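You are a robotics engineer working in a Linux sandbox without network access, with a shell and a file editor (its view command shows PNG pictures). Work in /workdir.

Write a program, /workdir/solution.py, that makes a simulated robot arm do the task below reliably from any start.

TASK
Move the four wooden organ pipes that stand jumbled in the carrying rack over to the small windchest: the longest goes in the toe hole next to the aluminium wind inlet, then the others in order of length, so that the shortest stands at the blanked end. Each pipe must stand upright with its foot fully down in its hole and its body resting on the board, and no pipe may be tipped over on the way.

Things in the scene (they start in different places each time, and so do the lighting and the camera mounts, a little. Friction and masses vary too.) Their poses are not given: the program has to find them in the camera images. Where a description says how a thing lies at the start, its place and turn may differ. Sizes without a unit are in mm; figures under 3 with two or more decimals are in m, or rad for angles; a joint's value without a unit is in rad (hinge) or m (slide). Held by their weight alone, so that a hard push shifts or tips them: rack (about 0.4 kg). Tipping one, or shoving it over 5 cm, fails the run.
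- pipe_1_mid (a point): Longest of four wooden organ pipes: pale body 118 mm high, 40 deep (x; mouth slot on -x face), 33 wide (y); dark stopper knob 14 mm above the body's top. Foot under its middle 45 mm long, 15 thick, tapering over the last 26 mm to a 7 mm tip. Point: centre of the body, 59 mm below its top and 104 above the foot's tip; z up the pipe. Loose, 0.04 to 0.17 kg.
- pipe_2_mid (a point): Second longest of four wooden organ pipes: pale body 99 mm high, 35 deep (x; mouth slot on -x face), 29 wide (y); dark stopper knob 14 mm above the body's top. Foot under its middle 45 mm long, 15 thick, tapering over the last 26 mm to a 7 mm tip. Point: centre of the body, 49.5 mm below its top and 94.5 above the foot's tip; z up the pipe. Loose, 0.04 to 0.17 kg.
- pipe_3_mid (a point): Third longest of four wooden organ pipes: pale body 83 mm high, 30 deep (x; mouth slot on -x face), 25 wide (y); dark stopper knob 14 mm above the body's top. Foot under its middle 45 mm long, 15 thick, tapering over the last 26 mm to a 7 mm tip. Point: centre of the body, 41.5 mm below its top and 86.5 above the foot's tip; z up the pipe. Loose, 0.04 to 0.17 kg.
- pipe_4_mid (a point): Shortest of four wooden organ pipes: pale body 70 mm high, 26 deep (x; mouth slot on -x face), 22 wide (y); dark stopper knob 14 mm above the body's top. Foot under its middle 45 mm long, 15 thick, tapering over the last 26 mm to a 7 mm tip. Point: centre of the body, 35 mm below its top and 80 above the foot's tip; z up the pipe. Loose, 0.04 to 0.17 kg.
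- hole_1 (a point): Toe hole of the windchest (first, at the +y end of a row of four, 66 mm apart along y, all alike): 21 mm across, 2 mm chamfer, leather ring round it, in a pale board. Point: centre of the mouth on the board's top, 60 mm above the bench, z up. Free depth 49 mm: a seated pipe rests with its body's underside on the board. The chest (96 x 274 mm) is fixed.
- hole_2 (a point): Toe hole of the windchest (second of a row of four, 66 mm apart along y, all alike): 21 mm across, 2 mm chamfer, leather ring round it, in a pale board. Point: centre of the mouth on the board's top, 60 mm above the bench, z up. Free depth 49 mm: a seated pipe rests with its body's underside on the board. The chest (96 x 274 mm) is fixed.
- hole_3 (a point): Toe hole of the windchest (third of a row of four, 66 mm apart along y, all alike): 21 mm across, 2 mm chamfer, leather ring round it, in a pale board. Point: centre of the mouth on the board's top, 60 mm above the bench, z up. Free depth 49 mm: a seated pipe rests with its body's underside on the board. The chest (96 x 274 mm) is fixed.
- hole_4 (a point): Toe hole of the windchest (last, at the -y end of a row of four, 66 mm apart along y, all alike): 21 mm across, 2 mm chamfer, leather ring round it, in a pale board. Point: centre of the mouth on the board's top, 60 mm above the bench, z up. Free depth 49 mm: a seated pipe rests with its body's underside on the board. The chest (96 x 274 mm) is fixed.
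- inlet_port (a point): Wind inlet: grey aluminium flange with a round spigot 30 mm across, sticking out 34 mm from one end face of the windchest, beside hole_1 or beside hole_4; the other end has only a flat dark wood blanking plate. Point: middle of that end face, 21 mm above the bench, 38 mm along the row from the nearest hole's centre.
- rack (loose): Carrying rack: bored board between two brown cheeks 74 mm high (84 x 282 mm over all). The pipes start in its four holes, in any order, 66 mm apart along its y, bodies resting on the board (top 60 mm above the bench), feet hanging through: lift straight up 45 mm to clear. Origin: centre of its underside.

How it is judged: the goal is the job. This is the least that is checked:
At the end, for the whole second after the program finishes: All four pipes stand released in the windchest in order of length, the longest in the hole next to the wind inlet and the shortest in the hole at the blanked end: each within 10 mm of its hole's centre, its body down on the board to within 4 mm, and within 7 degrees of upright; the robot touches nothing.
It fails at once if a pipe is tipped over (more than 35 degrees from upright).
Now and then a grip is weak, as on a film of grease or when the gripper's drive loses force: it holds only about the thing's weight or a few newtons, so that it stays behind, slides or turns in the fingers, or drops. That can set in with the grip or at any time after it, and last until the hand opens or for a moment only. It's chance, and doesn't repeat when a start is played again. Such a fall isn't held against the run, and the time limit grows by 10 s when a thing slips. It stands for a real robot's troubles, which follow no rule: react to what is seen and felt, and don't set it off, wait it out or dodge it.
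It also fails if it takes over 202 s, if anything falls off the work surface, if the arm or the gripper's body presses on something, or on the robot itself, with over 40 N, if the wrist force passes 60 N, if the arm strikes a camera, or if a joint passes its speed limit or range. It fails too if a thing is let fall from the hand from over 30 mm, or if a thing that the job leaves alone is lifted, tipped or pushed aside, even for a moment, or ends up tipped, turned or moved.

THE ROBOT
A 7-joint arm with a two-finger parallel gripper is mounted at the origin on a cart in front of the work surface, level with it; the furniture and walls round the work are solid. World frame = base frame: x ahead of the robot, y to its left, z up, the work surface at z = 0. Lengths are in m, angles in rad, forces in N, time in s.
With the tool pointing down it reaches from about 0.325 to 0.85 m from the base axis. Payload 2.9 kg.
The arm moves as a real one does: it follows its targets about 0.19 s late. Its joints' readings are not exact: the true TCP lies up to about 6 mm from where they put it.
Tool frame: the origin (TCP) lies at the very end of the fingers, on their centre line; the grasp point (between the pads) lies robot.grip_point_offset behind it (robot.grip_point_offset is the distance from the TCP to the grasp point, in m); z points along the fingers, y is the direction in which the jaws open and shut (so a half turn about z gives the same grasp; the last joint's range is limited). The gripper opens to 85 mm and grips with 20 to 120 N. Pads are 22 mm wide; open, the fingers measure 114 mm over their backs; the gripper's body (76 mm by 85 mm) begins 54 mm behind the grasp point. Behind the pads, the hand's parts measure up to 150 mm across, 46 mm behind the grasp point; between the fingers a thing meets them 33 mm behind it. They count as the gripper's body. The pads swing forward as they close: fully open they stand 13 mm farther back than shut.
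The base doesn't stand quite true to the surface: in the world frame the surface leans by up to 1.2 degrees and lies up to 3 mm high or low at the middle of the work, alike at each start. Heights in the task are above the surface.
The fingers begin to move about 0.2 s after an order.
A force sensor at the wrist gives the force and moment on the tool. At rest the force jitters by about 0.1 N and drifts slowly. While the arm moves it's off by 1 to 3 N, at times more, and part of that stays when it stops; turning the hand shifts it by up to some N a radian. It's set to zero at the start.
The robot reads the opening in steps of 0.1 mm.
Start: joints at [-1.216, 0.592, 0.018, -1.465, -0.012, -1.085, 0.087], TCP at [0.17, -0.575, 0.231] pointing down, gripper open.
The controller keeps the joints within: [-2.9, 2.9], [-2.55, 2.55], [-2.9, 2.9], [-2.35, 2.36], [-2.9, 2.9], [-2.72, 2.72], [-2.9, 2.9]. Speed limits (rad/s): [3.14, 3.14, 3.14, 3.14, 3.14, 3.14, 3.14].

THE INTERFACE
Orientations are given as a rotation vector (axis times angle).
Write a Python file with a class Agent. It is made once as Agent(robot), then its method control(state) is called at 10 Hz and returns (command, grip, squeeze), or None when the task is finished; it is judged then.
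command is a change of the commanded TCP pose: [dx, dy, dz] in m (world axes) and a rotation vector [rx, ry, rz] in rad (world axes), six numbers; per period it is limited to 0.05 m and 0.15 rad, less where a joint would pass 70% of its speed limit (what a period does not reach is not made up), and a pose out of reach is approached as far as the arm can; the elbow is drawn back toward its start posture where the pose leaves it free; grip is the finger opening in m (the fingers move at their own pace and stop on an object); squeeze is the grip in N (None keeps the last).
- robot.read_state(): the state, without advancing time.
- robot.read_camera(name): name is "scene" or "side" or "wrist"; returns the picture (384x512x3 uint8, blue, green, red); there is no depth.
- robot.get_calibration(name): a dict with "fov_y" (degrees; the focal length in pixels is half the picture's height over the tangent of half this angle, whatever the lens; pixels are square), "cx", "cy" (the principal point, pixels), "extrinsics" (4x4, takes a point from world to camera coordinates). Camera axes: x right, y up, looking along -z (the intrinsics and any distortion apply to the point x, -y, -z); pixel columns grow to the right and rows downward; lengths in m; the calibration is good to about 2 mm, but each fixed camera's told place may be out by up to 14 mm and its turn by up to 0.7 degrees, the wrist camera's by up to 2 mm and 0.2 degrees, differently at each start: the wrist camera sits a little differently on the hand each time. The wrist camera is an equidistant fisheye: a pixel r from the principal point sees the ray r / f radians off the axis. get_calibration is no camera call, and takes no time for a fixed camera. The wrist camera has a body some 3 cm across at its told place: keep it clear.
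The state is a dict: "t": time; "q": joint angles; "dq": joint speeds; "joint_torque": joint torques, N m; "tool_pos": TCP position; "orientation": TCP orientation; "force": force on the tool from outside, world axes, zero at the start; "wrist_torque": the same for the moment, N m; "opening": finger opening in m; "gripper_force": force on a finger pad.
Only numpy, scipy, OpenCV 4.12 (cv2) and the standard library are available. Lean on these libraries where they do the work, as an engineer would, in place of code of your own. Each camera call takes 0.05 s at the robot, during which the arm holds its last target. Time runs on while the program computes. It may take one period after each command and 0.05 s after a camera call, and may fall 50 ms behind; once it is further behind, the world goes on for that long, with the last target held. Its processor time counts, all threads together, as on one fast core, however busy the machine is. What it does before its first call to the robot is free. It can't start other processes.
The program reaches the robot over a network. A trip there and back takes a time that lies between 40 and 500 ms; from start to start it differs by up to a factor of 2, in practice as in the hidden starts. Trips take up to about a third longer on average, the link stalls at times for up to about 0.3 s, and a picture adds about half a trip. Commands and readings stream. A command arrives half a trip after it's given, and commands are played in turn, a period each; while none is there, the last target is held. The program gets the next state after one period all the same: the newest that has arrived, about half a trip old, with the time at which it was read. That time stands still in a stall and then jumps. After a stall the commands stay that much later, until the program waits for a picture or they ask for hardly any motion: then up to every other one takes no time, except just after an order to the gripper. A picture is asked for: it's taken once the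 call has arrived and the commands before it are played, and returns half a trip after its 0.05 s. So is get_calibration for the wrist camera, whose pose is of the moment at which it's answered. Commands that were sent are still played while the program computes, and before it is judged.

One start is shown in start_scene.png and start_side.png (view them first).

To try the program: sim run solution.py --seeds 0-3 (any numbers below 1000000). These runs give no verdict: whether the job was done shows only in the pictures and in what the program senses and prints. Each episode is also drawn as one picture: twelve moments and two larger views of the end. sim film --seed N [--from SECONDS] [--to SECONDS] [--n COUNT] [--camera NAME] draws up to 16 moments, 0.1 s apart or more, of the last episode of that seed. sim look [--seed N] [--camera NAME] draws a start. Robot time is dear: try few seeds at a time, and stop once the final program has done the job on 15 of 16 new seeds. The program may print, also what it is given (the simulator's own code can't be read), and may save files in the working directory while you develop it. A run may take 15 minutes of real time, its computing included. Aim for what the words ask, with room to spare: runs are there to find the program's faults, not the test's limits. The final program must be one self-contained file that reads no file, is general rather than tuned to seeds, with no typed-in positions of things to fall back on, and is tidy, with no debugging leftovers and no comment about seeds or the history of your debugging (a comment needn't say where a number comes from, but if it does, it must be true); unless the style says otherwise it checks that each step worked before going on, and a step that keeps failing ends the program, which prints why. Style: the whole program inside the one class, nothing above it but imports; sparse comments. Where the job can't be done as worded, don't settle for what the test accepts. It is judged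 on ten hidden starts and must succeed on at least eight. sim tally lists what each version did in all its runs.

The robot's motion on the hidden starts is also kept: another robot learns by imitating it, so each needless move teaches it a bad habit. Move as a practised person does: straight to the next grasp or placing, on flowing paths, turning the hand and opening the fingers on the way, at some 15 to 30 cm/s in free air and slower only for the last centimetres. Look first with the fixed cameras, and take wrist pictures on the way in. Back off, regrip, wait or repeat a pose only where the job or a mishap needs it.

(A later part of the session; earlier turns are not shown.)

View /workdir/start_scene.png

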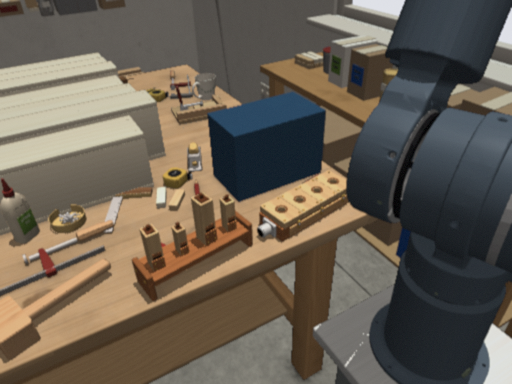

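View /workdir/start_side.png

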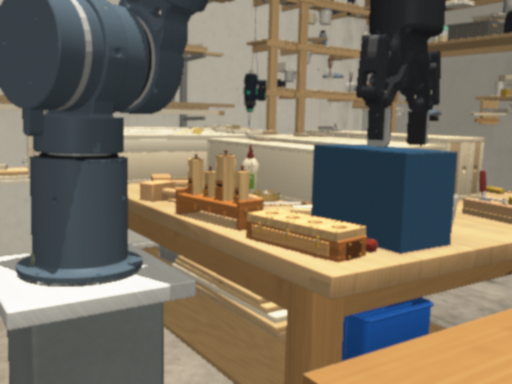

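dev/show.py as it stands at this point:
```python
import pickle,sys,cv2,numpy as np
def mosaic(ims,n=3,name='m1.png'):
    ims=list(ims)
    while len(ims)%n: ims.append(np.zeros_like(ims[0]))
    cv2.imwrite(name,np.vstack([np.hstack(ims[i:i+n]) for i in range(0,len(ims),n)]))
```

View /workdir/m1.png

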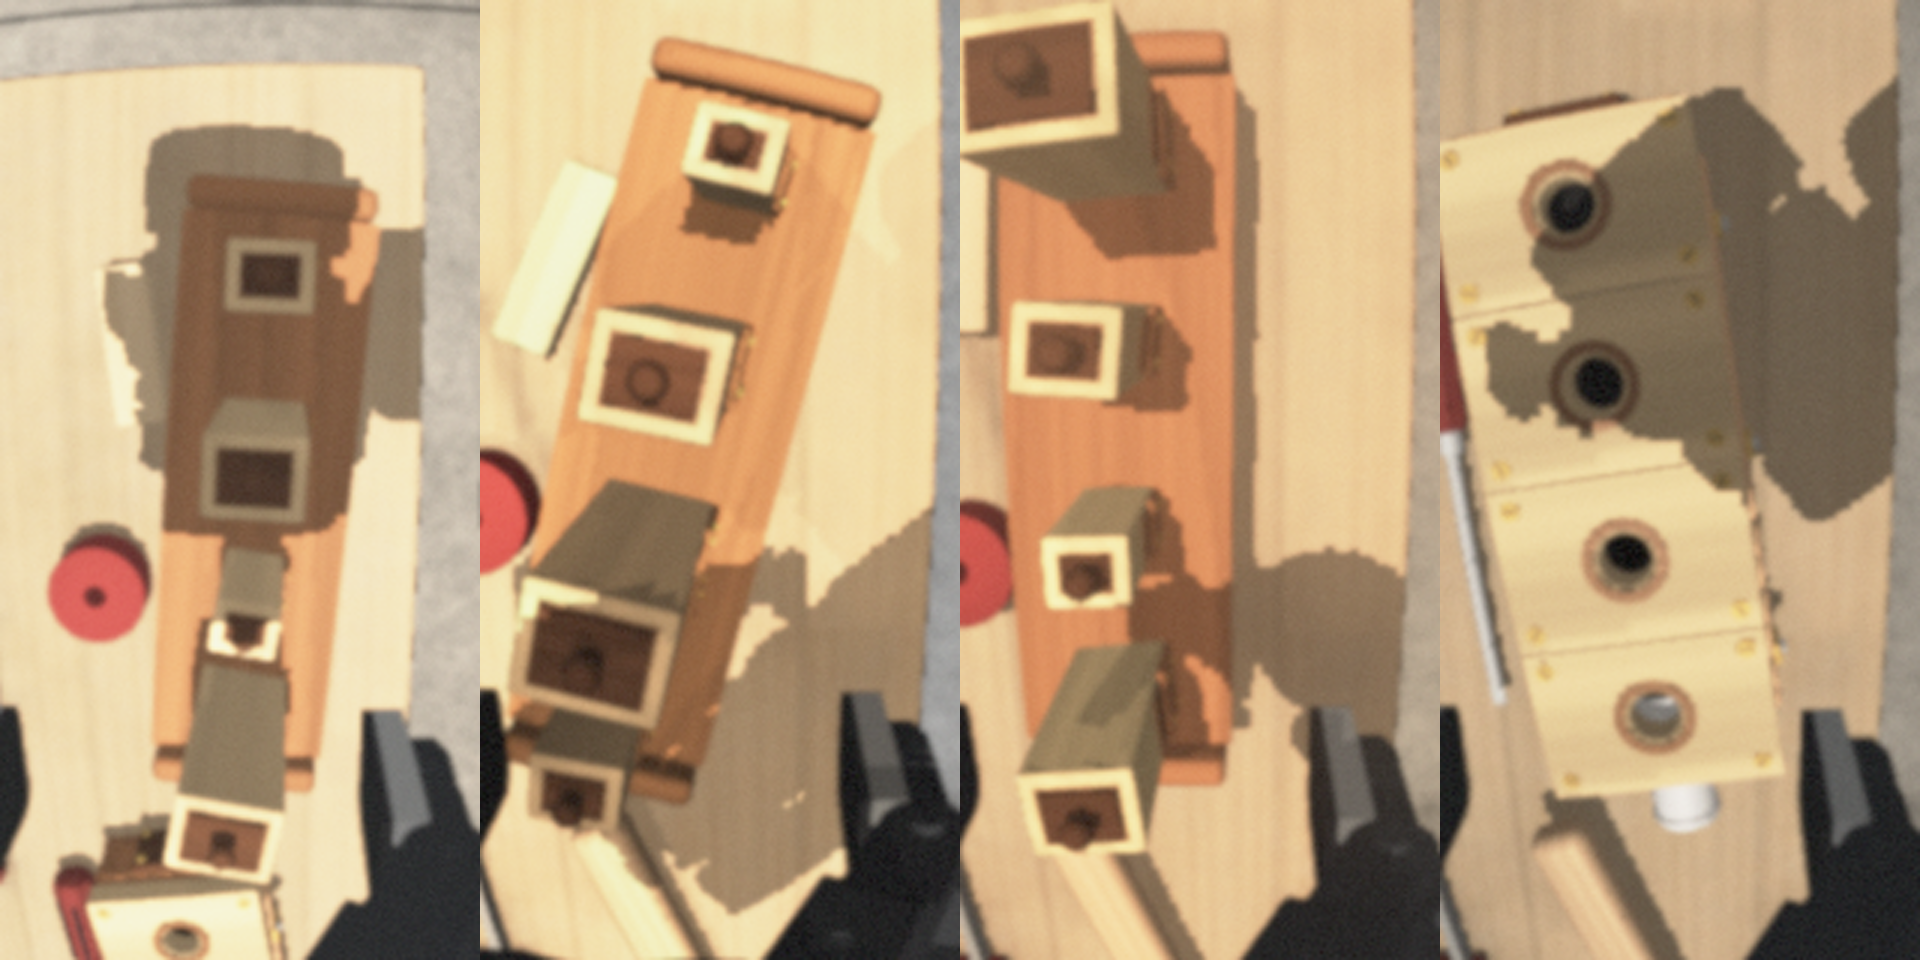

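```bash
cd /workdir; python3 -c "
import sys;sys.path.insert(0,'dev')
from show import *
W=[]
def f(im):
  im=cv2.GaussianBlur(im.astype('f4'),(0,0),0.7)+4; h=np.log(im[...,1]/im[...,2])
  return cv2.cvtColor(np.clip((h+.6)/.7*255,0,255).astype('u1'),cv2.COLOR_GRAY2BGR)
for j in range(3):
  P,L=pickle.load(open(f'data/p1_{j}.pkl','rb'))
  w=[p['im'] for p in P[3:] if p['k'] is not None and p['c']=='wrist']
  W+=[f(cv2.resize(P[0]['im'][130:322,110:366],None,fx=2,fy=2)),f(cv2.resize(P[1]['im'][110:302,150:406],None,fx=2,fy=2)),f(w[1]),f(w[3])]
mosaic(W,4)
"
```

View /workdir/m1.png

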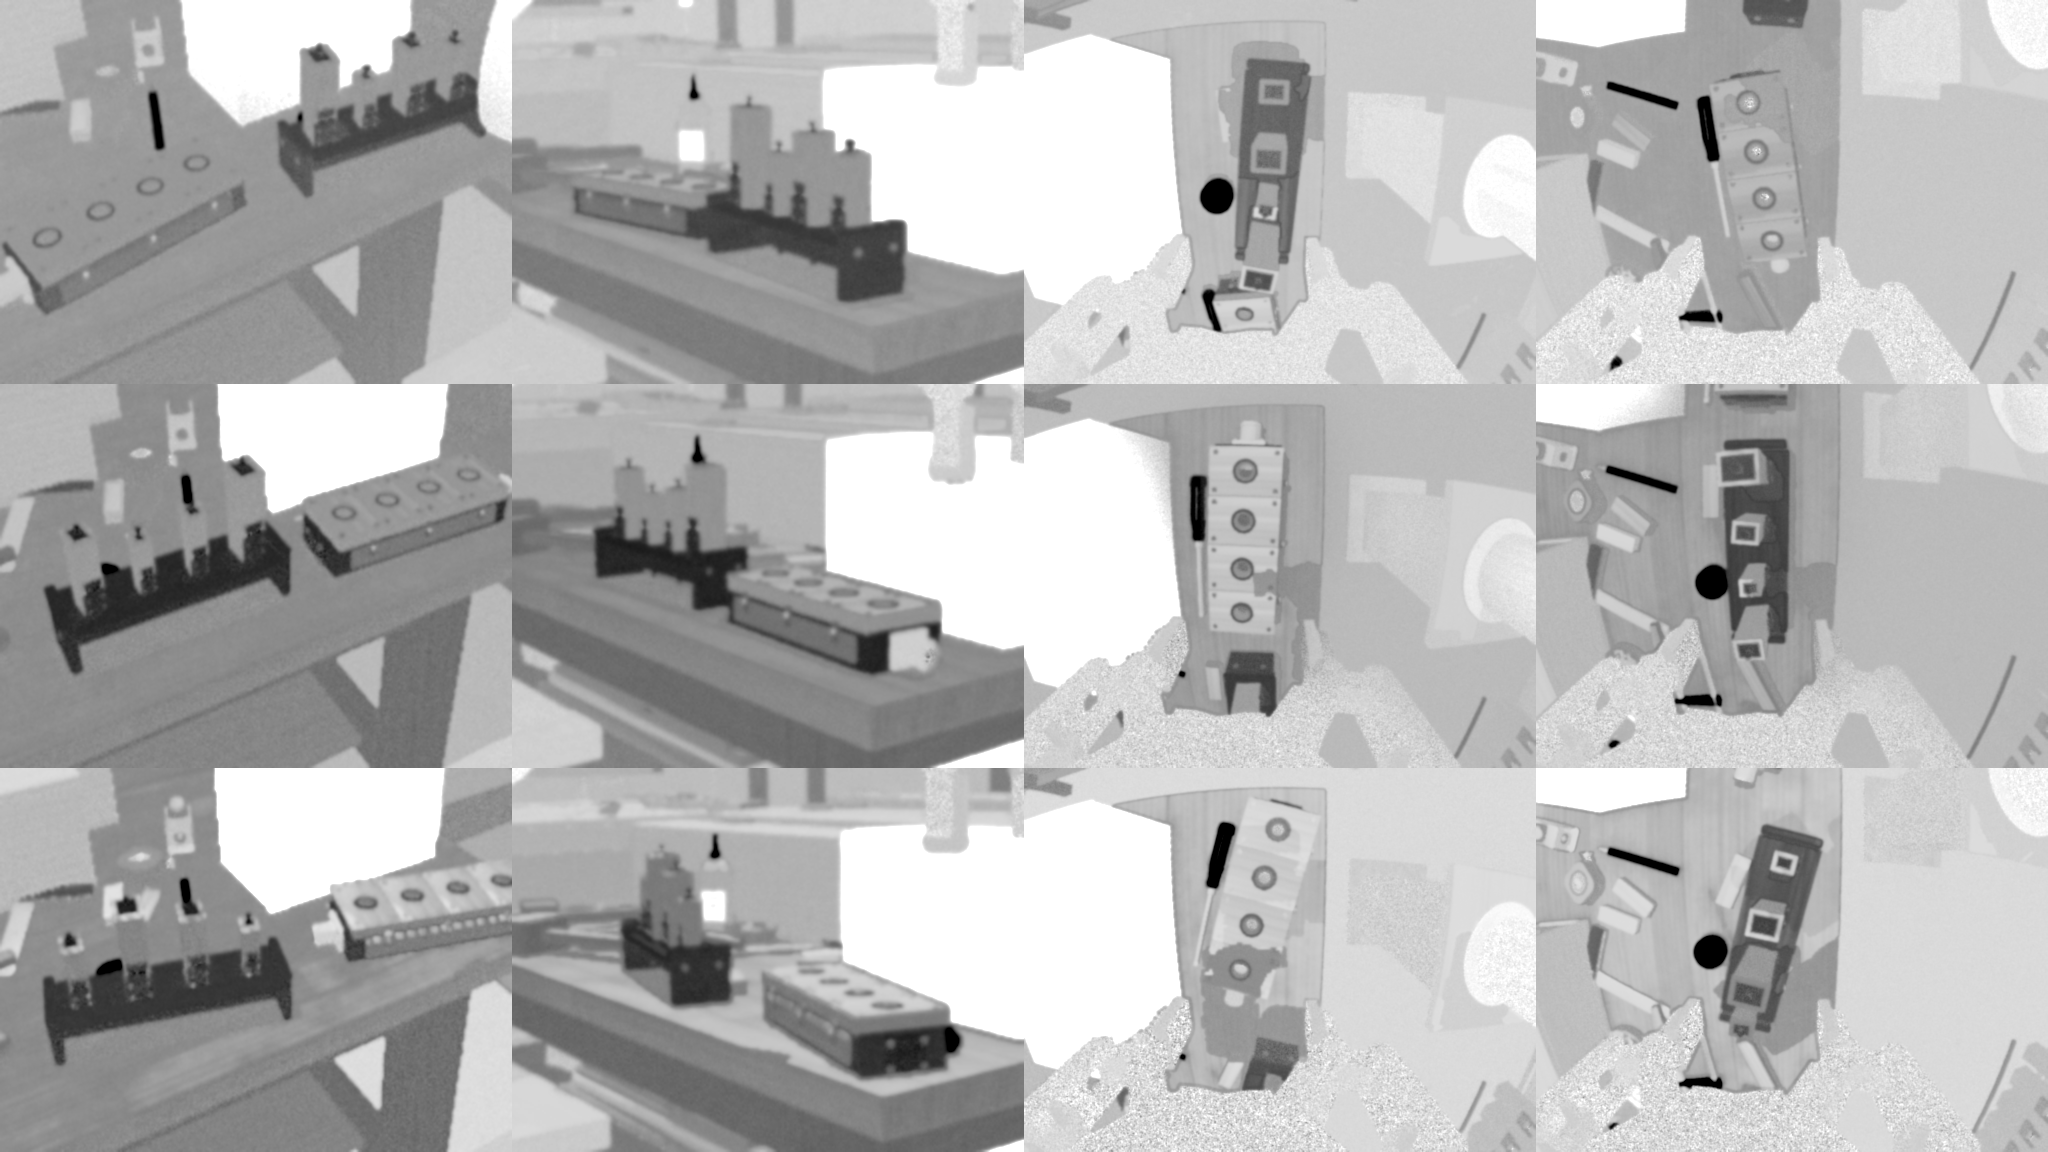

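```bash
cd /workdir; python3 -c "
import pickle,numpy as np
from scipy.spatial.transform import Rotation as R
np.set_printoptions(precision=4,suppress=True,linewidth=160)
for j in range(3):
  P,L=pickle.load(open(f'data/p1_{j}.pkl','rb'))
  for p in P:
    if p['k'] is None: continue
    C=np.linalg.inv(p['k']['extrinsics'])
    if p['c']=='wrist':
      s=p['e'];T=np.eye(4);T[:3,:3]=R.from_rotvec(s['orientation']).as_matrix();T[:3,3]=s['tool_pos']
      H=np.linalg.inv(T)@C;print(j,H[:3,3],R.from_matrix(H[:3,:3]).as_rotvec(),p['k']['fov_y'],p['k']['cx'],p['k']['cy'])
    elif p['a']['t']<1: print(p['c'],C[:3,3],p['k']['fov_y'],list(p['k']))
for s,p in L[:60]: print(s['t'],p,s['tool_pos'],s['force'],round(s['opening'],4))
"; mkdir -p looks; for s in $(seq 6 29); do for c in scene side; do f=$(sim look --seed $s --camera $c | awk '{print $2}'); mv $f looks/${c}_$s.png; done; done; ls looks | wc -l
```

```text
scene [-0.2348  0.4986  0.6984] 49.899905591166316 ['fov_y', 'cx', 'cy', 'extrinsics']
side [-0.2815 -0.9683  0.2777] 39.101658192092266 ['fov_y', 'cx', 'cy', 'extrinsics']
0 [ 0.0791  0.0201 -0.1437] [2.0541 2.0549 0.3215] 65.70646984690485 255.78076186695853 187.34203947893567
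0 [ 0.0791  0.0201 -0.1437] [2.0541 2.0549 0.3215] 65.70646984690485 255.78076186695853 187.34203947893567
0 [ 0.0791  0.0202 -0.1437] [2.0542 2.0548 0.3211] 65.70646984690485 255.78076186695853 187.34203947893567
0 [ 0.0791  0.0201 -0.1437] [2.0541 2.0549 0.3215] 65.70646984690485 255.78076186695853 187.34203947893567
0 [ 0.0791  0.0201 -0.1437] [2.0541 2.0549 0.3215] 65.70646984690485 255.78076186695853 187.34203947893567
0 [ 0.0791  0.0201 -0.1437] [2.0541 2.0549 0.3215] 65.70646984690485 255.78076186695853 187.34203947893567
0 [ 0.0791  0.0201 -0.1437] [2.0541 2.0549 0.3215] 65.70646984690485 255.78076186695853 187.34203947893567
scene [-0.2152  0.5194  0.6935] 49.899905591166316 ['fov_y', 'cx', 'cy', 'extrinsics']
side [-0.2636 -0.9643  0.3018] 39.101658192092266 ['fov_y', 'cx', 'cy', 'extrinsics']
1 [ 0.0791  0.0201 -0.1437] [2.0541 2.0549 0.3215] 65.70646984690485 255.78076186695853 187.34203947893567
1 [ 0.0791  0.0201 -0.1437] [2.0541 2.0549 0.3215] 65.70646984690485 255.78076186695853 187.34203947893567
1 [ 0.0791  0.0201 -0.1437] [2.0541 2.0549 0.3215] 65.70646984690485 255.78076186695853 187.34203947893567
1 [ 0.0791  0.0201 -0.1437] [2.0542 2.0549 0.3214] 65.70646984690485 255.78076186695853 187.34203947893567
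1 [ 0.0791  0.0201 -0.1437] [2.0541 2.0549 0.3215] 65.70646984690485 255.78076186695853 187.34203947893567
1 [ 0.0791  0.0201 -0.1437] [2.0541 2.0549 0.3215] 65.70646984690485 255.78076186695853 187.34203947893567
1 [ 0.0791  0.0201 -0.1437] [2.0541 2.0549 0.3215] 65.70646984690485 255.78076186695853 187.34203947893567
scene [-0.2241  0.5313  0.6965] 49.899905591166316 ['fov_y', 'cx', 'cy', 'extrinsics']
side [-0.2571 -0.9752  0.292 ] 39.101658192092266 ['fov_y', 'cx', 'cy', 'extrinsics']
2 [ 0.0791  0.0201 -0.1437] [2.0541 2.0549 0.3215] 65.70646984690485 255.78076186695853 187.34203947893567
2 [ 0.0791  0.0201 -0.1437] [2.0541 2.0549 0.3215] 65.70646984690485 255.78076186695853 187.34203947893567
2 [ 0.0791  0.0201 -0.1437] [2.0541 2.0549 0.3215] 65.70646984690485 255.78076186695853 187.34203947893567
2 [ 0.0791  0.0201 -0.1437] [2.0542 2.0548 0.3214] 65.70646984690485 255.78076186695853 187.34203947893567
2 [ 0.0791  0.0201 -0.1437] [2.0542 2.0549 0.3215] 65.70646984690485 255.78076186695853 187.34203947893567
2 [ 0.0791  0.0201 -0.1437] [2.0541 2.0549 0.3215] 65.70646984690485 255.78076186695853 187.34203947893567
2 [ 0.0791  0.0201 -0.1437] [2.0541 2.0549 0.3215] 65.70646984690485 255.78076186695853 187.34203947893567
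0.0 [ 0.1726 -0.5735  0.2312] [ 0.1715 -0.5749  0.2309] [0. 0. 0.] 0.0854
1.375 [ 0.1756 -0.5695  0.2319] [ 0.1715 -0.575   0.2311] [ 0.0668 -0.1023  0.0056] 0.0854
1.4667 [ 0.1804 -0.5629  0.2331] [ 0.1715 -0.575   0.231 ] [ 0.0027 -0.0321 -0.0263] 0.0854
1.575 [ 0.1869 -0.5541  0.2347] [ 0.1716 -0.575   0.2311] [-0.2058 -0.2599  0.0567] 0.0854
1.6667 [ 0.195  -0.5433  0.2367] [ 0.1715 -0.575   0.231 ] [-0.2374 -0.08   -0.2855] 0.0854
1.775 [ 0.2044 -0.5306  0.2391] [ 0.172  -0.5751  0.2324] [-0.9257 -0.5056 -0.1482] 0.0766
1.875 [ 0.215  -0.5163  0.2417] [ 0.1758 -0.5731  0.2351] [ 0.2363 -0.6783  0.2841] 0.0627
1.9667 [ 0.2267 -0.5006  0.2446] [ 0.1782 -0.5658  0.2355] [-0.7638 -0.5675  0.2423] 0.06
2.075 [ 0.2393 -0.4836  0.2477] [ 0.1857 -0.5555  0.2362] [ 0.2934 -0.3425  0.3266] 0.06
2.15 [ 0.2527 -0.4656  0.2511] [ 0.1917 -0.5473  0.2374] [-0.1972  0.1404  0.4451] 0.06
2.2667 [ 0.2667 -0.4468  0.2545] [ 0.2025 -0.5329  0.24  ] [-0.2995 -0.3463 -0.0137] 0.06
2.375 [ 0.2811 -0.4274  0.2581] [ 0.2139 -0.5177  0.2429] [-0.3389 -0.2113  0.328 ] 0.06
2.475 [ 0.2959 -0.4075  0.2618] [ 0.2255 -0.5023  0.246 ] [ 0.1841 -0.8112  0.1545] 0.06
2.575 [ 0.3108 -0.3875  0.2655] [ 0.238  -0.4857  0.2493] [ 0.7273 -0.7727  0.1955] 0.06
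2.675 [ 0.3256 -0.3674  0.2691] [ 0.2513 -0.4679  0.2527] [0.7921 0.2426 0.6043] 0.06
2.7583 [ 0.3404 -0.3476  0.2728] [ 0.2628 -0.4524  0.2557] [ 0.5304 -0.2754 -0.2879] 0.06
2.875 [ 0.3548 -0.3281  0.2764] [ 0.2795 -0.43    0.26  ] [ 0.0356 -0.0762 -0.0202] 0.06
2.9583 [ 0.3688 -0.3093  0.2799] [ 0.2918 -0.4137  0.2632] [ 1.1395 -0.301   0.124 ] 0.06
3.0667 [ 0.3822 -0.2913  0.2832] [ 0.3083 -0.3927  0.2673] [ 0.2858 -0.2476 -0.2321] 0.06
3.175 [ 0.3948 -0.2743  0.2863] [ 0.3254 -0.3719  0.2713] [ 0.9253 -1.0321  0.7233] 0.06
3.275 [ 0.4065 -0.2586  0.2892] [ 0.3416 -0.3529  0.275 ] [-0.0024  0.5361  0.9567] 0.06
3.375 [ 0.4171 -0.2443  0.2918] [ 0.3568 -0.3341  0.2787] [0.9167 0.3659 0.3014] 0.06
3.475 [ 0.4265 -0.2316  0.2942] [ 0.3697 -0.3151  0.2822] [-0.2761  0.2478 -0.1887] 0.06
3.575 [ 0.4346 -0.2208  0.2962] [ 0.3817 -0.2971  0.2853] [ 1.2793 -0.0464 -0.0747] 0.06
3.675 [ 0.4411 -0.212   0.2978] [ 0.3922 -0.2792  0.2873] [ 0.6791  0.8268 -0.4344] 0.06
3.775 [ 0.4459 -0.2055  0.299 ] [ 0.4019 -0.2612  0.2883] [ 1.5101  0.2313 -0.4048] 0.06
3.875 [ 0.449  -0.2014  0.2997] [ 0.4117 -0.2462  0.2902] [ 1.27    0.4527 -0.8271] 0.06
3.975 [ 0.45 -0.2   0.3 ] [ 0.4214 -0.2338  0.2928] [ 1.6195  0.1847 -0.0303] 0.06
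4.075 [ 0.45 -0.2   0.3 ] [ 0.4296 -0.2227  0.2952] [1.6633 0.5304 0.3924] 0.06
4.6417 [ 0.45 -0.2   0.3 ] [ 0.4483 -0.2008  0.3008] [ 1.1665  0.1211 -0.3106] 0.06
4.7417 [ 0.45 -0.2   0.3 ] [ 0.4485 -0.2007  0.3004] [1.2221 0.2003 0.0508] 0.06
4.825 [ 0.45 -0.2   0.3 ] [ 0.4486 -0.2007  0.3004] [ 1.0021  0.2343 -0.089 ] 0.06
4.9333 [ 0.45 -0.2   0.3 ] [ 0.4488 -0.2004  0.3004] [ 0.7698  0.0181 -0.0377] 0.06
5.0417 [ 0.4504 -0.194   0.3   ] [ 0.4494 -0.1998  0.3004] [ 1.2681  0.3908 -0.1016] 0.06
6.5 [ 0.4516 -0.1781  0.3   ] [ 0.4488 -0.2004  0.3004] [ 1.2169  0.109  -0.0867] 0.06
6.6167 [ 0.4532 -0.1557  0.3   ] [ 0.4488 -0.2004  0.3004] [ 1.0965 -0.0571 -0.2169] 0.06
6.7 [ 0.455 -0.13   0.3  ] [ 0.4488 -0.2004  0.3004] [ 1.2412  0.1249 -0.1262] 0.06
6.8167 [ 0.4568 -0.1043  0.3   ] [ 0.4493 -0.1988  0.3004] [ 0.7841 -0.2878 -0.1772] 0.06
6.9167 [ 0.4584 -0.0819  0.3   ] [ 0.452  -0.1923  0.3004] [ 1.1353 -1.0556  0.0254] 0.06
7.0167 [ 0.4596 -0.066   0.3   ] [ 0.4515 -0.1762  0.2977] [ 1.3315 -0.1319 -1.2115] 0.06
7.1167 [ 0.46 -0.06  0.3 ] [ 0.4506 -0.1575  0.2979] [ 0.2029 -1.3812  0.0124] 0.06
7.2167 [ 0.46 -0.06  0.3 ] [ 0.451  -0.1352  0.2986] [ 0.9478 -0.2067  0.1114] 0.06
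7.7 [ 0.46 -0.06  0.3 ] [ 0.4575 -0.0618  0.2993] [ 1.089  -0.0221 -0.16  ] 0.06
7.8333 [ 0.46 -0.06  0.3 ] [ 0.4579 -0.0613  0.2999] [ 0.8797  0.066  -0.1137] 0.06
7.9333 [ 0.46 -0.06  0.3 ] [ 0.4582 -0.0611  0.3002] [ 1.0523  0.0074 -0.311 ] 0.06
8.0167 [ 0.46 -0.06  0.3 ] [ 0.4584 -0.0608  0.3003] [ 1.0158  0.1293 -0.0422] 0.06
8.1333 [ 0.46   -0.0545  0.3   ] [ 0.4588 -0.0594  0.3003] [0.9324 0.2571 0.0188] 0.06
8.8583 [ 0.46   -0.0398  0.3   ] [ 0.4584 -0.0607  0.3019] [0.8923 0.0841 0.1665] 0.06
8.9583 [ 0.46   -0.0185  0.3   ] [ 0.4584 -0.0606  0.3009] [ 0.8016  0.1716 -0.003 ] 0.06
9.05 [0.46   0.0067 0.3   ] [ 0.4585 -0.0605  0.3004] [ 0.9818  0.1067 -0.1514] 0.06
9.1333 [0.46   0.0333 0.3   ] [ 0.4584 -0.0599  0.3002] [ 0.8733 -0.1668 -0.0418] 0.06
9.2583 [0.46   0.0585 0.3   ] [ 0.4593 -0.0524  0.3003] [ 0.7818 -0.6281 -0.0739] 0.06
9.3417 [0.46   0.0798 0.3   ] [ 0.4606 -0.0425  0.3003] [ 1.344  -0.0471  0.0538] 0.06
9.4417 [0.46   0.0945 0.3   ] [ 0.4628 -0.0253  0.3002] [ 0.7798 -0.5393  0.1397] 0.06
9.5583 [0.46 0.1  0.3 ] [0.4627 0.0031 0.2985] [ 1.503  -0.19   -0.1833] 0.06
9.6583 [0.46 0.1  0.3 ] [0.4627 0.0297 0.2985] [ 1.4365 -0.5885  1.0508] 0.06
10.15 [0.46 0.1  0.3 ] [0.4604 0.0987 0.2999] [ 1.0531  0.3469 -0.0217] 0.06
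10.2333 [0.46 0.1  0.3 ] [0.4606 0.0992 0.3   ] [ 1.2021  0.0148 -0.191 ] 0.06
10.3333 [0.46 0.1  0.3 ] [0.4601 0.0992 0.3001] [ 0.9903  0.0797 -0.0084] 0.06
10.45 [0.46 0.1  0.3 ] [0.4594 0.0994 0.3003] [ 0.9608  0.0657 -0.1925] 0.06
48
```

```bash
cd /workdir; cat > dev/vision.py <<'E'
import itertools

import cv2
import numpy as np
from scipy.spatial.transform import Rotation


class Agent:
    # Body depth, width and height of the pipes, longest first.
    SIZE = np.array([[40, 33, 118], [35, 29, 99], [30, 25, 83], [26, 22, 70]]) / 1000
    ROW = np.array([[0, y, 0] for y in (-0.099, -0.033, 0.033, 0.099)])
    BOARD, FOOT, KNOB, WALL = 0.060, 0.045, 0.014, 0.0045
    RING = (0.0125, 0.0163)

    # ---- geometry and pictures ----

    @staticmethod
    def frame(pos, yaw=0.0, rot=None):
        T = np.eye(4)
        T[:3, :3] = (Rotation.from_euler("z", yaw) if rot is None else rot).as_matrix()
        T[:3, 3] = pos
        return T

    @staticmethod
    def apply(T, pts):
        return np.asarray(pts) @ T[:3, :3].T + T[:3, 3]

    @staticmethod
    def yaw_of(T):
        return np.arctan2(T[1, 0], T[0, 0])

    @staticmethod
    def grid(*axes):
        return np.stack(np.meshgrid(*axes, indexing="ij"), -1).reshape(-1, len(axes))

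    @staticmethod
    def spread(poses, pts):
        """Model points under each of many (x, y, z, yaw) poses."""
        c, s = np.cos(poses[:, 3:]), np.sin(poses[:, 3:])
        x, y, z = np.asarray(pts).T
        return np.stack([c * x - s * y, s * x + c * y, 0 * c + z], -1) + poses[:, None, :3]

    @staticmethod
    def make_view(image, cal, extrinsics, fisheye):
        b, g, r = cv2.split(cv2.GaussianBlur(image.astype(np.float32), (0, 0), 0.6) + 4)
        # "pale" tells pale wood from brown wood and leather, in light and shadow alike.
        return dict(T=extrinsics, fisheye=fisheye, centre=np.array([cal["cx"], cal["cy"]]),
                    f=image.shape[0] / 2 / np.tan(np.radians(cal["fov_y"]) / 2),
                    pale=np.log(g / r), blue=np.log(b / r), light=np.log(g), green=g)

    def project(self, view, pts):
        p = self.apply(view["T"], pts) * [1, -1, -1]
        r = np.hypot(p[..., 0], p[..., 1]) + 1e-9
        scale = np.arctan2(r, p[..., 2]) / r if view["fisheye"] else 1 / p[..., 2]
        return view["centre"] + view["f"] * scale[..., None] * p[..., :2]

    @staticmethod
    def pixels(image, uv):
        flat = uv.reshape(-1, 2).astype(np.float32)
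        padded = np.vstack([flat, np.zeros((-len(flat) % 256, 2), np.float32)]).reshape(-1, 256, 2)
        out = cv2.remap(image, padded, None, cv2.INTER_LINEAR, borderMode=cv2.BORDER_REPLICATE)
        return out.ravel()[:len(flat)].reshape(uv.shape[:-1])

    def sample(self, view, name, pts):
        return self.pixels(view[name], self.project(view, pts))

    @staticmethod
    def circle(n):
        a = np.arange(n) * 2 * np.pi / n
        return np.c_[np.cos(a), np.sin(a), 0 * a]

    # ---- first look, with the fixed cameras ----

    def find_chest(self, view, centre, half, yaws, step):
        """Best row of four leather rings on the board's plane: (pose, score)."""
        xs, ys = (np.arange(c - h, c + h, step) for c, h in zip(centre, half))
        uv = self.project(view, self.grid(xs, ys, [centre[2]])).reshape(len(xs), len(ys), 2)
        pale = self.pixels(view["pale"], uv)

        def shifted(image, by):
            M = np.array([[1, 0, -by[1] / step], [0, 1, -by[0] / step]])
            return cv2.warpAffine(image, M, image.shape[::-1], borderMode=cv2.BORDER_REPLICATE)

        ring = 0
        for d in self.circle(12):
            inner, leather, outer = (shifted(pale, d * r) for r in (0.0095, np.mean(self.RING), 0.020))
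            ring = ring + np.clip((np.minimum(inner, outer) - leather) / 0.06, -1, 1) / 12
        ring = cv2.dilate(ring, np.ones((3, 3)))
        hidden = (self.pixels(view["blue"], uv) > -0.15) & (self.pixels(view["light"], uv) < 4.6)
        hidden = cv2.dilate(cv2.erode(hidden.astype(np.uint8), np.ones((int(0.024 / step),) * 2)),
                            np.ones((int(0.044 / step),) * 2)) > 0
        hidden |= (np.abs(uv - view["centre"]) > view["centre"] - 10).any(-1)
        ring[hidden] = np.maximum(ring[hidden], 0.35)
        scores = np.array([sum(shifted(ring, p) for p in self.apply(self.frame(0, yaw), self.ROW)) / 4
                           for yaw in yaws])
        k, i, j = np.unravel_index(scores.argmax(), scores.shape)
        return self.frame([xs[i], ys[j], centre[2]], yaws[k]), scores.max()

    def find_rack(self, view):
        """Rack pose at its board, the slot of each pipe, and a score."""
        along = np.linspace(-0.115, 0.115, 8)
        brown = np.vstack([self.grid([-0.036], along, [0]), self.grid([-0.042], along, [-0.005]),
                           self.grid([-0.03, 0, 0.03], [0.141], [-0.045, -0.02, 0.005]),
                           self.grid([-0.04], [-0.132], [-0.045, -0.03, -0.015, 0.005])])
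        clear = np.vstack([self.grid([-0.042], along[1:-1], [-0.032]), self.grid([0.066], along, [0]),
                           self.grid([-0.03, 0, 0.03], [0.156], [-0.06]),
                           self.grid([-0.058], [-0.15], [-0.045, -0.02, 0.005])])
        spots = self.grid(np.arange(0.3, 0.8, 0.008), np.arange(-0.6, 0.6, 0.008), [self.BOARD])
        pale = self.sample(view, "pale", spots)
        bench = np.median(pale[self.sample(view, "blue", spots) < -0.4])
        view["brown"] = np.clip((bench - 0.06 - view["pale"]) / 0.12, 0, 1)

        def fit(poses):
            return (self.sample(view, "brown", self.spread(poses, brown)).mean(1)
                    - self.sample(view, "brown", self.spread(poses, clear)).mean(1))

        spots = spots[self.sample(view, "brown", spots + [-0.036, 0, 0]) > 0.4]
        yaws = np.arange(-0.7, 0.71, 0.07)
        poses = np.c_[np.repeat(spots, len(yaws), 0), np.tile(yaws, len(spots))]
        if not len(poses):
            return None, None, 0
        near = np.arange(-0.012, 0.0121, 0.003)
        poses = poses[fit(poses).argmax()] + self.grid(near, near, [0], np.arange(-0.075, 0.076, 0.025))
        tops = np.zeros((4, 4, len(poses)))
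        for k, (depth, width, height) in enumerate(self.SIZE):
            pts = np.array([[0, 0, 0.002], [-depth / 2, 0, -0.002], [0, width / 2, -0.002],
                            [-depth / 2, 0, -0.012], [0, width / 2, -0.012]]) + [0, 0, height]
            for slot, place in enumerate(self.ROW):
                uv = self.project(view, self.spread(poses, pts + place))
                pale, light = self.pixels(view["pale"], uv), self.pixels(view["light"], uv)
                cue = np.minimum(pale[:, 1:], bench + 0.1) - pale[:, :1] + 0.2 * (light[:, 1:] - light[:, :1])
                tops[k, slot] = np.clip(cue / 0.35, -0.3, 1).mean(1) * (pale[:, 0] < bench)
        orders = np.array(list(itertools.permutations(range(4))))
        scores = (tops[np.arange(4), orders].mean(1) + fit(poses)) / 2
        order, best = np.unravel_index(scores.argmax(), scores.shape)
        return self.frame(poses[best, :3], poses[best, 3]), list(orders[order]), scores.max()

    def inlet_cue(self, view, chest, end, slack):
        """Share of a spigot, at the given end of the chest, that shows as bare metal."""
        spigot = self.grid([-0.008, 0, 0.008], end * np.array([0.146, 0.155, 0.164]), [-0.046, -0.039, -0.032])
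        near = np.linspace(-slack, slack, 7)
        uv = self.project(view, self.apply(chest, spigot) + self.grid(near, near, near / 2)[:, None])
        metal = (np.abs(self.pixels(view["blue"], uv) + 0.03) < 0.24) & (self.pixels(view["light"], uv) > 4.2)
        return metal.mean(1).max()
E
cat > dev/t1.py <<'E'
import sys,time;sys.path.insert(0,'dev')
from show import *
from vision import *
A=Agent()
P,L=pickle.load(open('data/p1_1.pkl','rb'))
out=[]
for s in range(6,30):
    im=cv2.imread(f'looks/scene_{s}.png');k=P[0]['k'];v=A.make_view(im,k,k['extrinsics'],False)
    k=P[1]['k'];v2=A.make_view(cv2.imread(f'looks/side_{s}.png'),k,k['extrinsics'],False)
    t=time.process_time();C,sc=A.find_chest(v,(0.55,0,.06),(0.25,0.6),np.arange(-.7,.71,.025),.0025);t1=time.process_time()
    Rk,o,sr=A.find_rack(v);t2=time.process_time()
    print(s,C[:2,3].round(3),round(A.yaw_of(C),2),round(float(sc),2),Rk[:2,3].round(3),round(A.yaw_of(Rk),2),np.array(o),round(sr,2),'t',round(t1-t,2),round(t2-t1,2),[round(float(A.inlet_cue(w,C,e,sl)),2) for w,sl in((v,.006),(v2,.025)) for e in(1,-1)])
    im=cv2.resize(im,None,fx=2,fy=2)
    for p in A.project(v,A.apply(C,A.ROW)): cv2.circle(im,tuple((p*2+.5).astype(int)),2,(0,255,0),-1)
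    for k in range(4):
        p=A.project(v,A.apply(Rk,A.ROW[o[k]]+[0,0,A.SIZE[k,2]]));cv2.circle(im,tuple((p*2+.5).astype(int)),2,(0,255,0),-1);cv2.putText(im,str(k),tuple((p*2+[-4,-14]).astype(int)),0,.5,(255,255,0),1)
    out.append(im[270:600,210:770])
mosaic(out[:12],3);mosaic(out[12:],3,'m2.png')
E
python3 dev/t1.py
```

View /workdir/m1.png

View /workdir/m2.png

```text
6 [ 0.3 -0.6] -0.68 0.35 [ 0.453 -0.044] -0.13 [2 1 3 0] 0.67 t 0.85 0.1 [0.0, 0.0, 1.0, 0.0]
7 [ 0.3   -0.573] -0.68 0.35 [0.5   0.305] -0.09 [2 1 3 0] 0.71 t 0.77 0.07 [0.22, 0.07, 0.52, 0.0]
8 [ 0.3 -0.4] -0.68 0.35 [ 0.461 -0.052] 0.01 [2 0 3 1] 0.61 t 0.66 0.07 [0.59, 1.0, 0.0, 0.11]
9 [ 0.3 -0.6] -0.68 0.35 [0.486 0.333] 0.33 [1 2 3 0] 0.93 t 0.35 0.06 [0.0, 0.0, 1.0, 0.0]
10 [0.505 0.277] 0.18 0.42 [ 0.475 -0.068] 0.08 [3 0 1 2] 0.76 t 0.4 0.07 [0.0, 0.56, 0.11, 0.0]
11 [0.52 0.28] -0.27 0.54 [ 0.465 -0.044] -0.13 [0 3 1 2] 0.81 t 0.37 0.09 [0.0, 1.0, 0.7, 0.33]
12 [ 0.3 -0.6] -0.68 0.35 [0.518 0.315] -0.49 [0 2 3 1] 0.93 t 0.4 0.07 [0.0, 0.0, 1.0, 0.0]
13 [ 0.3 -0.6] -0.68 0.35 [0.495 0.333] -0.19 [3 2 0 1] 1.0 t 0.41 0.08 [0.0, 0.0, 1.0, 0.0]
14 [ 0.3 -0.6] -0.68 0.35 [0.449 0.289] 0.17 [1 2 3 0] 0.74 t 0.39 0.06 [0.11, 0.11, 0.93, 0.0]
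15 [ 0.3 -0.6] -0.68 0.35 [ 0.463 -0.047] -0.13 [0 2 1 3] 0.74 t 0.39 0.06 [0.0, 0.0, 1.0, 0.0]
16 [ 0.3  -0.58] -0.68 0.35 [0.529 0.304] -0.28 [0 1 3 2] 0.95 t 0.81 0.07 [0.7, 1.0, 0.96, 0.0]
17 [0.475 0.302] 0.08 0.64 [ 0.475 -0.039] 0.17 [3 0 2 1] 0.97 t 0.45 0.08 [1.0, 0.0, 0.0, 0.0]
18 [ 0.3   -0.588] -0.68 0.35 [0.49  0.257] -0.3 [2 1 0 3] 0.73 t 0.41 0.07 [1.0, 1.0, 1.0, 0.0]
19 [ 0.54  -0.075] 0.7 0.36 [0.473 0.299] -0.14 [1 3 0 2] 0.93 t 0.46 0.08 [0.0, 0.07, 0.0, 0.0]
20 [ 0.3 -0.6] -0.68 0.35 [0.502 0.227] 0.24 [0 2 3 1] 0.97 t 0.41 0.07 [0.0, 0.0, 1.0, 0.0]
21 [ 0.3 -0.6] -0.68 0.35 [ 0.47  -0.044] -0.21 [1 0 2 3] 0.83 t 0.35 0.1 [0.0, 0.0, 0.52, 0.0]
22 [ 0.3   -0.588] -0.68 0.35 [0.469 0.299] 0.12 [1 0 2 3] 0.92 t 0.36 0.08 [1.0, 1.0, 0.56, 0.0]
23 [0.585 0.305] -0.22 0.62 [ 0.467 -0.005] 0.02 [0 1 2 3] 0.91 t 1.02 0.05 [0.0, 1.0, 0.0, 0.0]
24 [ 0.3  -0.59] -0.68 0.35 [0.428 0.345] -0.02 [1 3 2 0] 0.84 t 0.46 0.07 [0.0, 0.0, 0.67, 0.0]
25 [ 0.3 -0.6] -0.68 0.35 [ 0.412 -0.06 ] -0.2 [1 0 3 2] 0.65 t 0.99 0.17 [0.52, 1.0, 1.0, 0.0]
26 [ 0.3 -0.6] -0.68 0.35 [ 0.469 -0.018] -0.02 [2 0 1 3] 0.74 t 0.48 0.08 [0.0, 0.0, 0.33, 0.0]
27 [ 0.3 -0.6] -0.68 0.35 [0.491 0.296] 0.21 [1 2 0 3] 0.92 t 0.42 0.09 [0.33, 0.37, 1.0, 0.0]
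28 [ 0.3 -0.6] -0.68 0.35 [0.478 0.001] -0.09 [3 2 1 0] 0.82 t 0.38 0.06 [0.0, 0.0, 1.0, 0.0]
29 [ 0.3 -0.6] -0.68 0.35 [0.451 0.009] -0.02 [1 3 0 2] 0.82 t 0.44 0.06 [1.0, 1.0, 1.0, 0.0]
```

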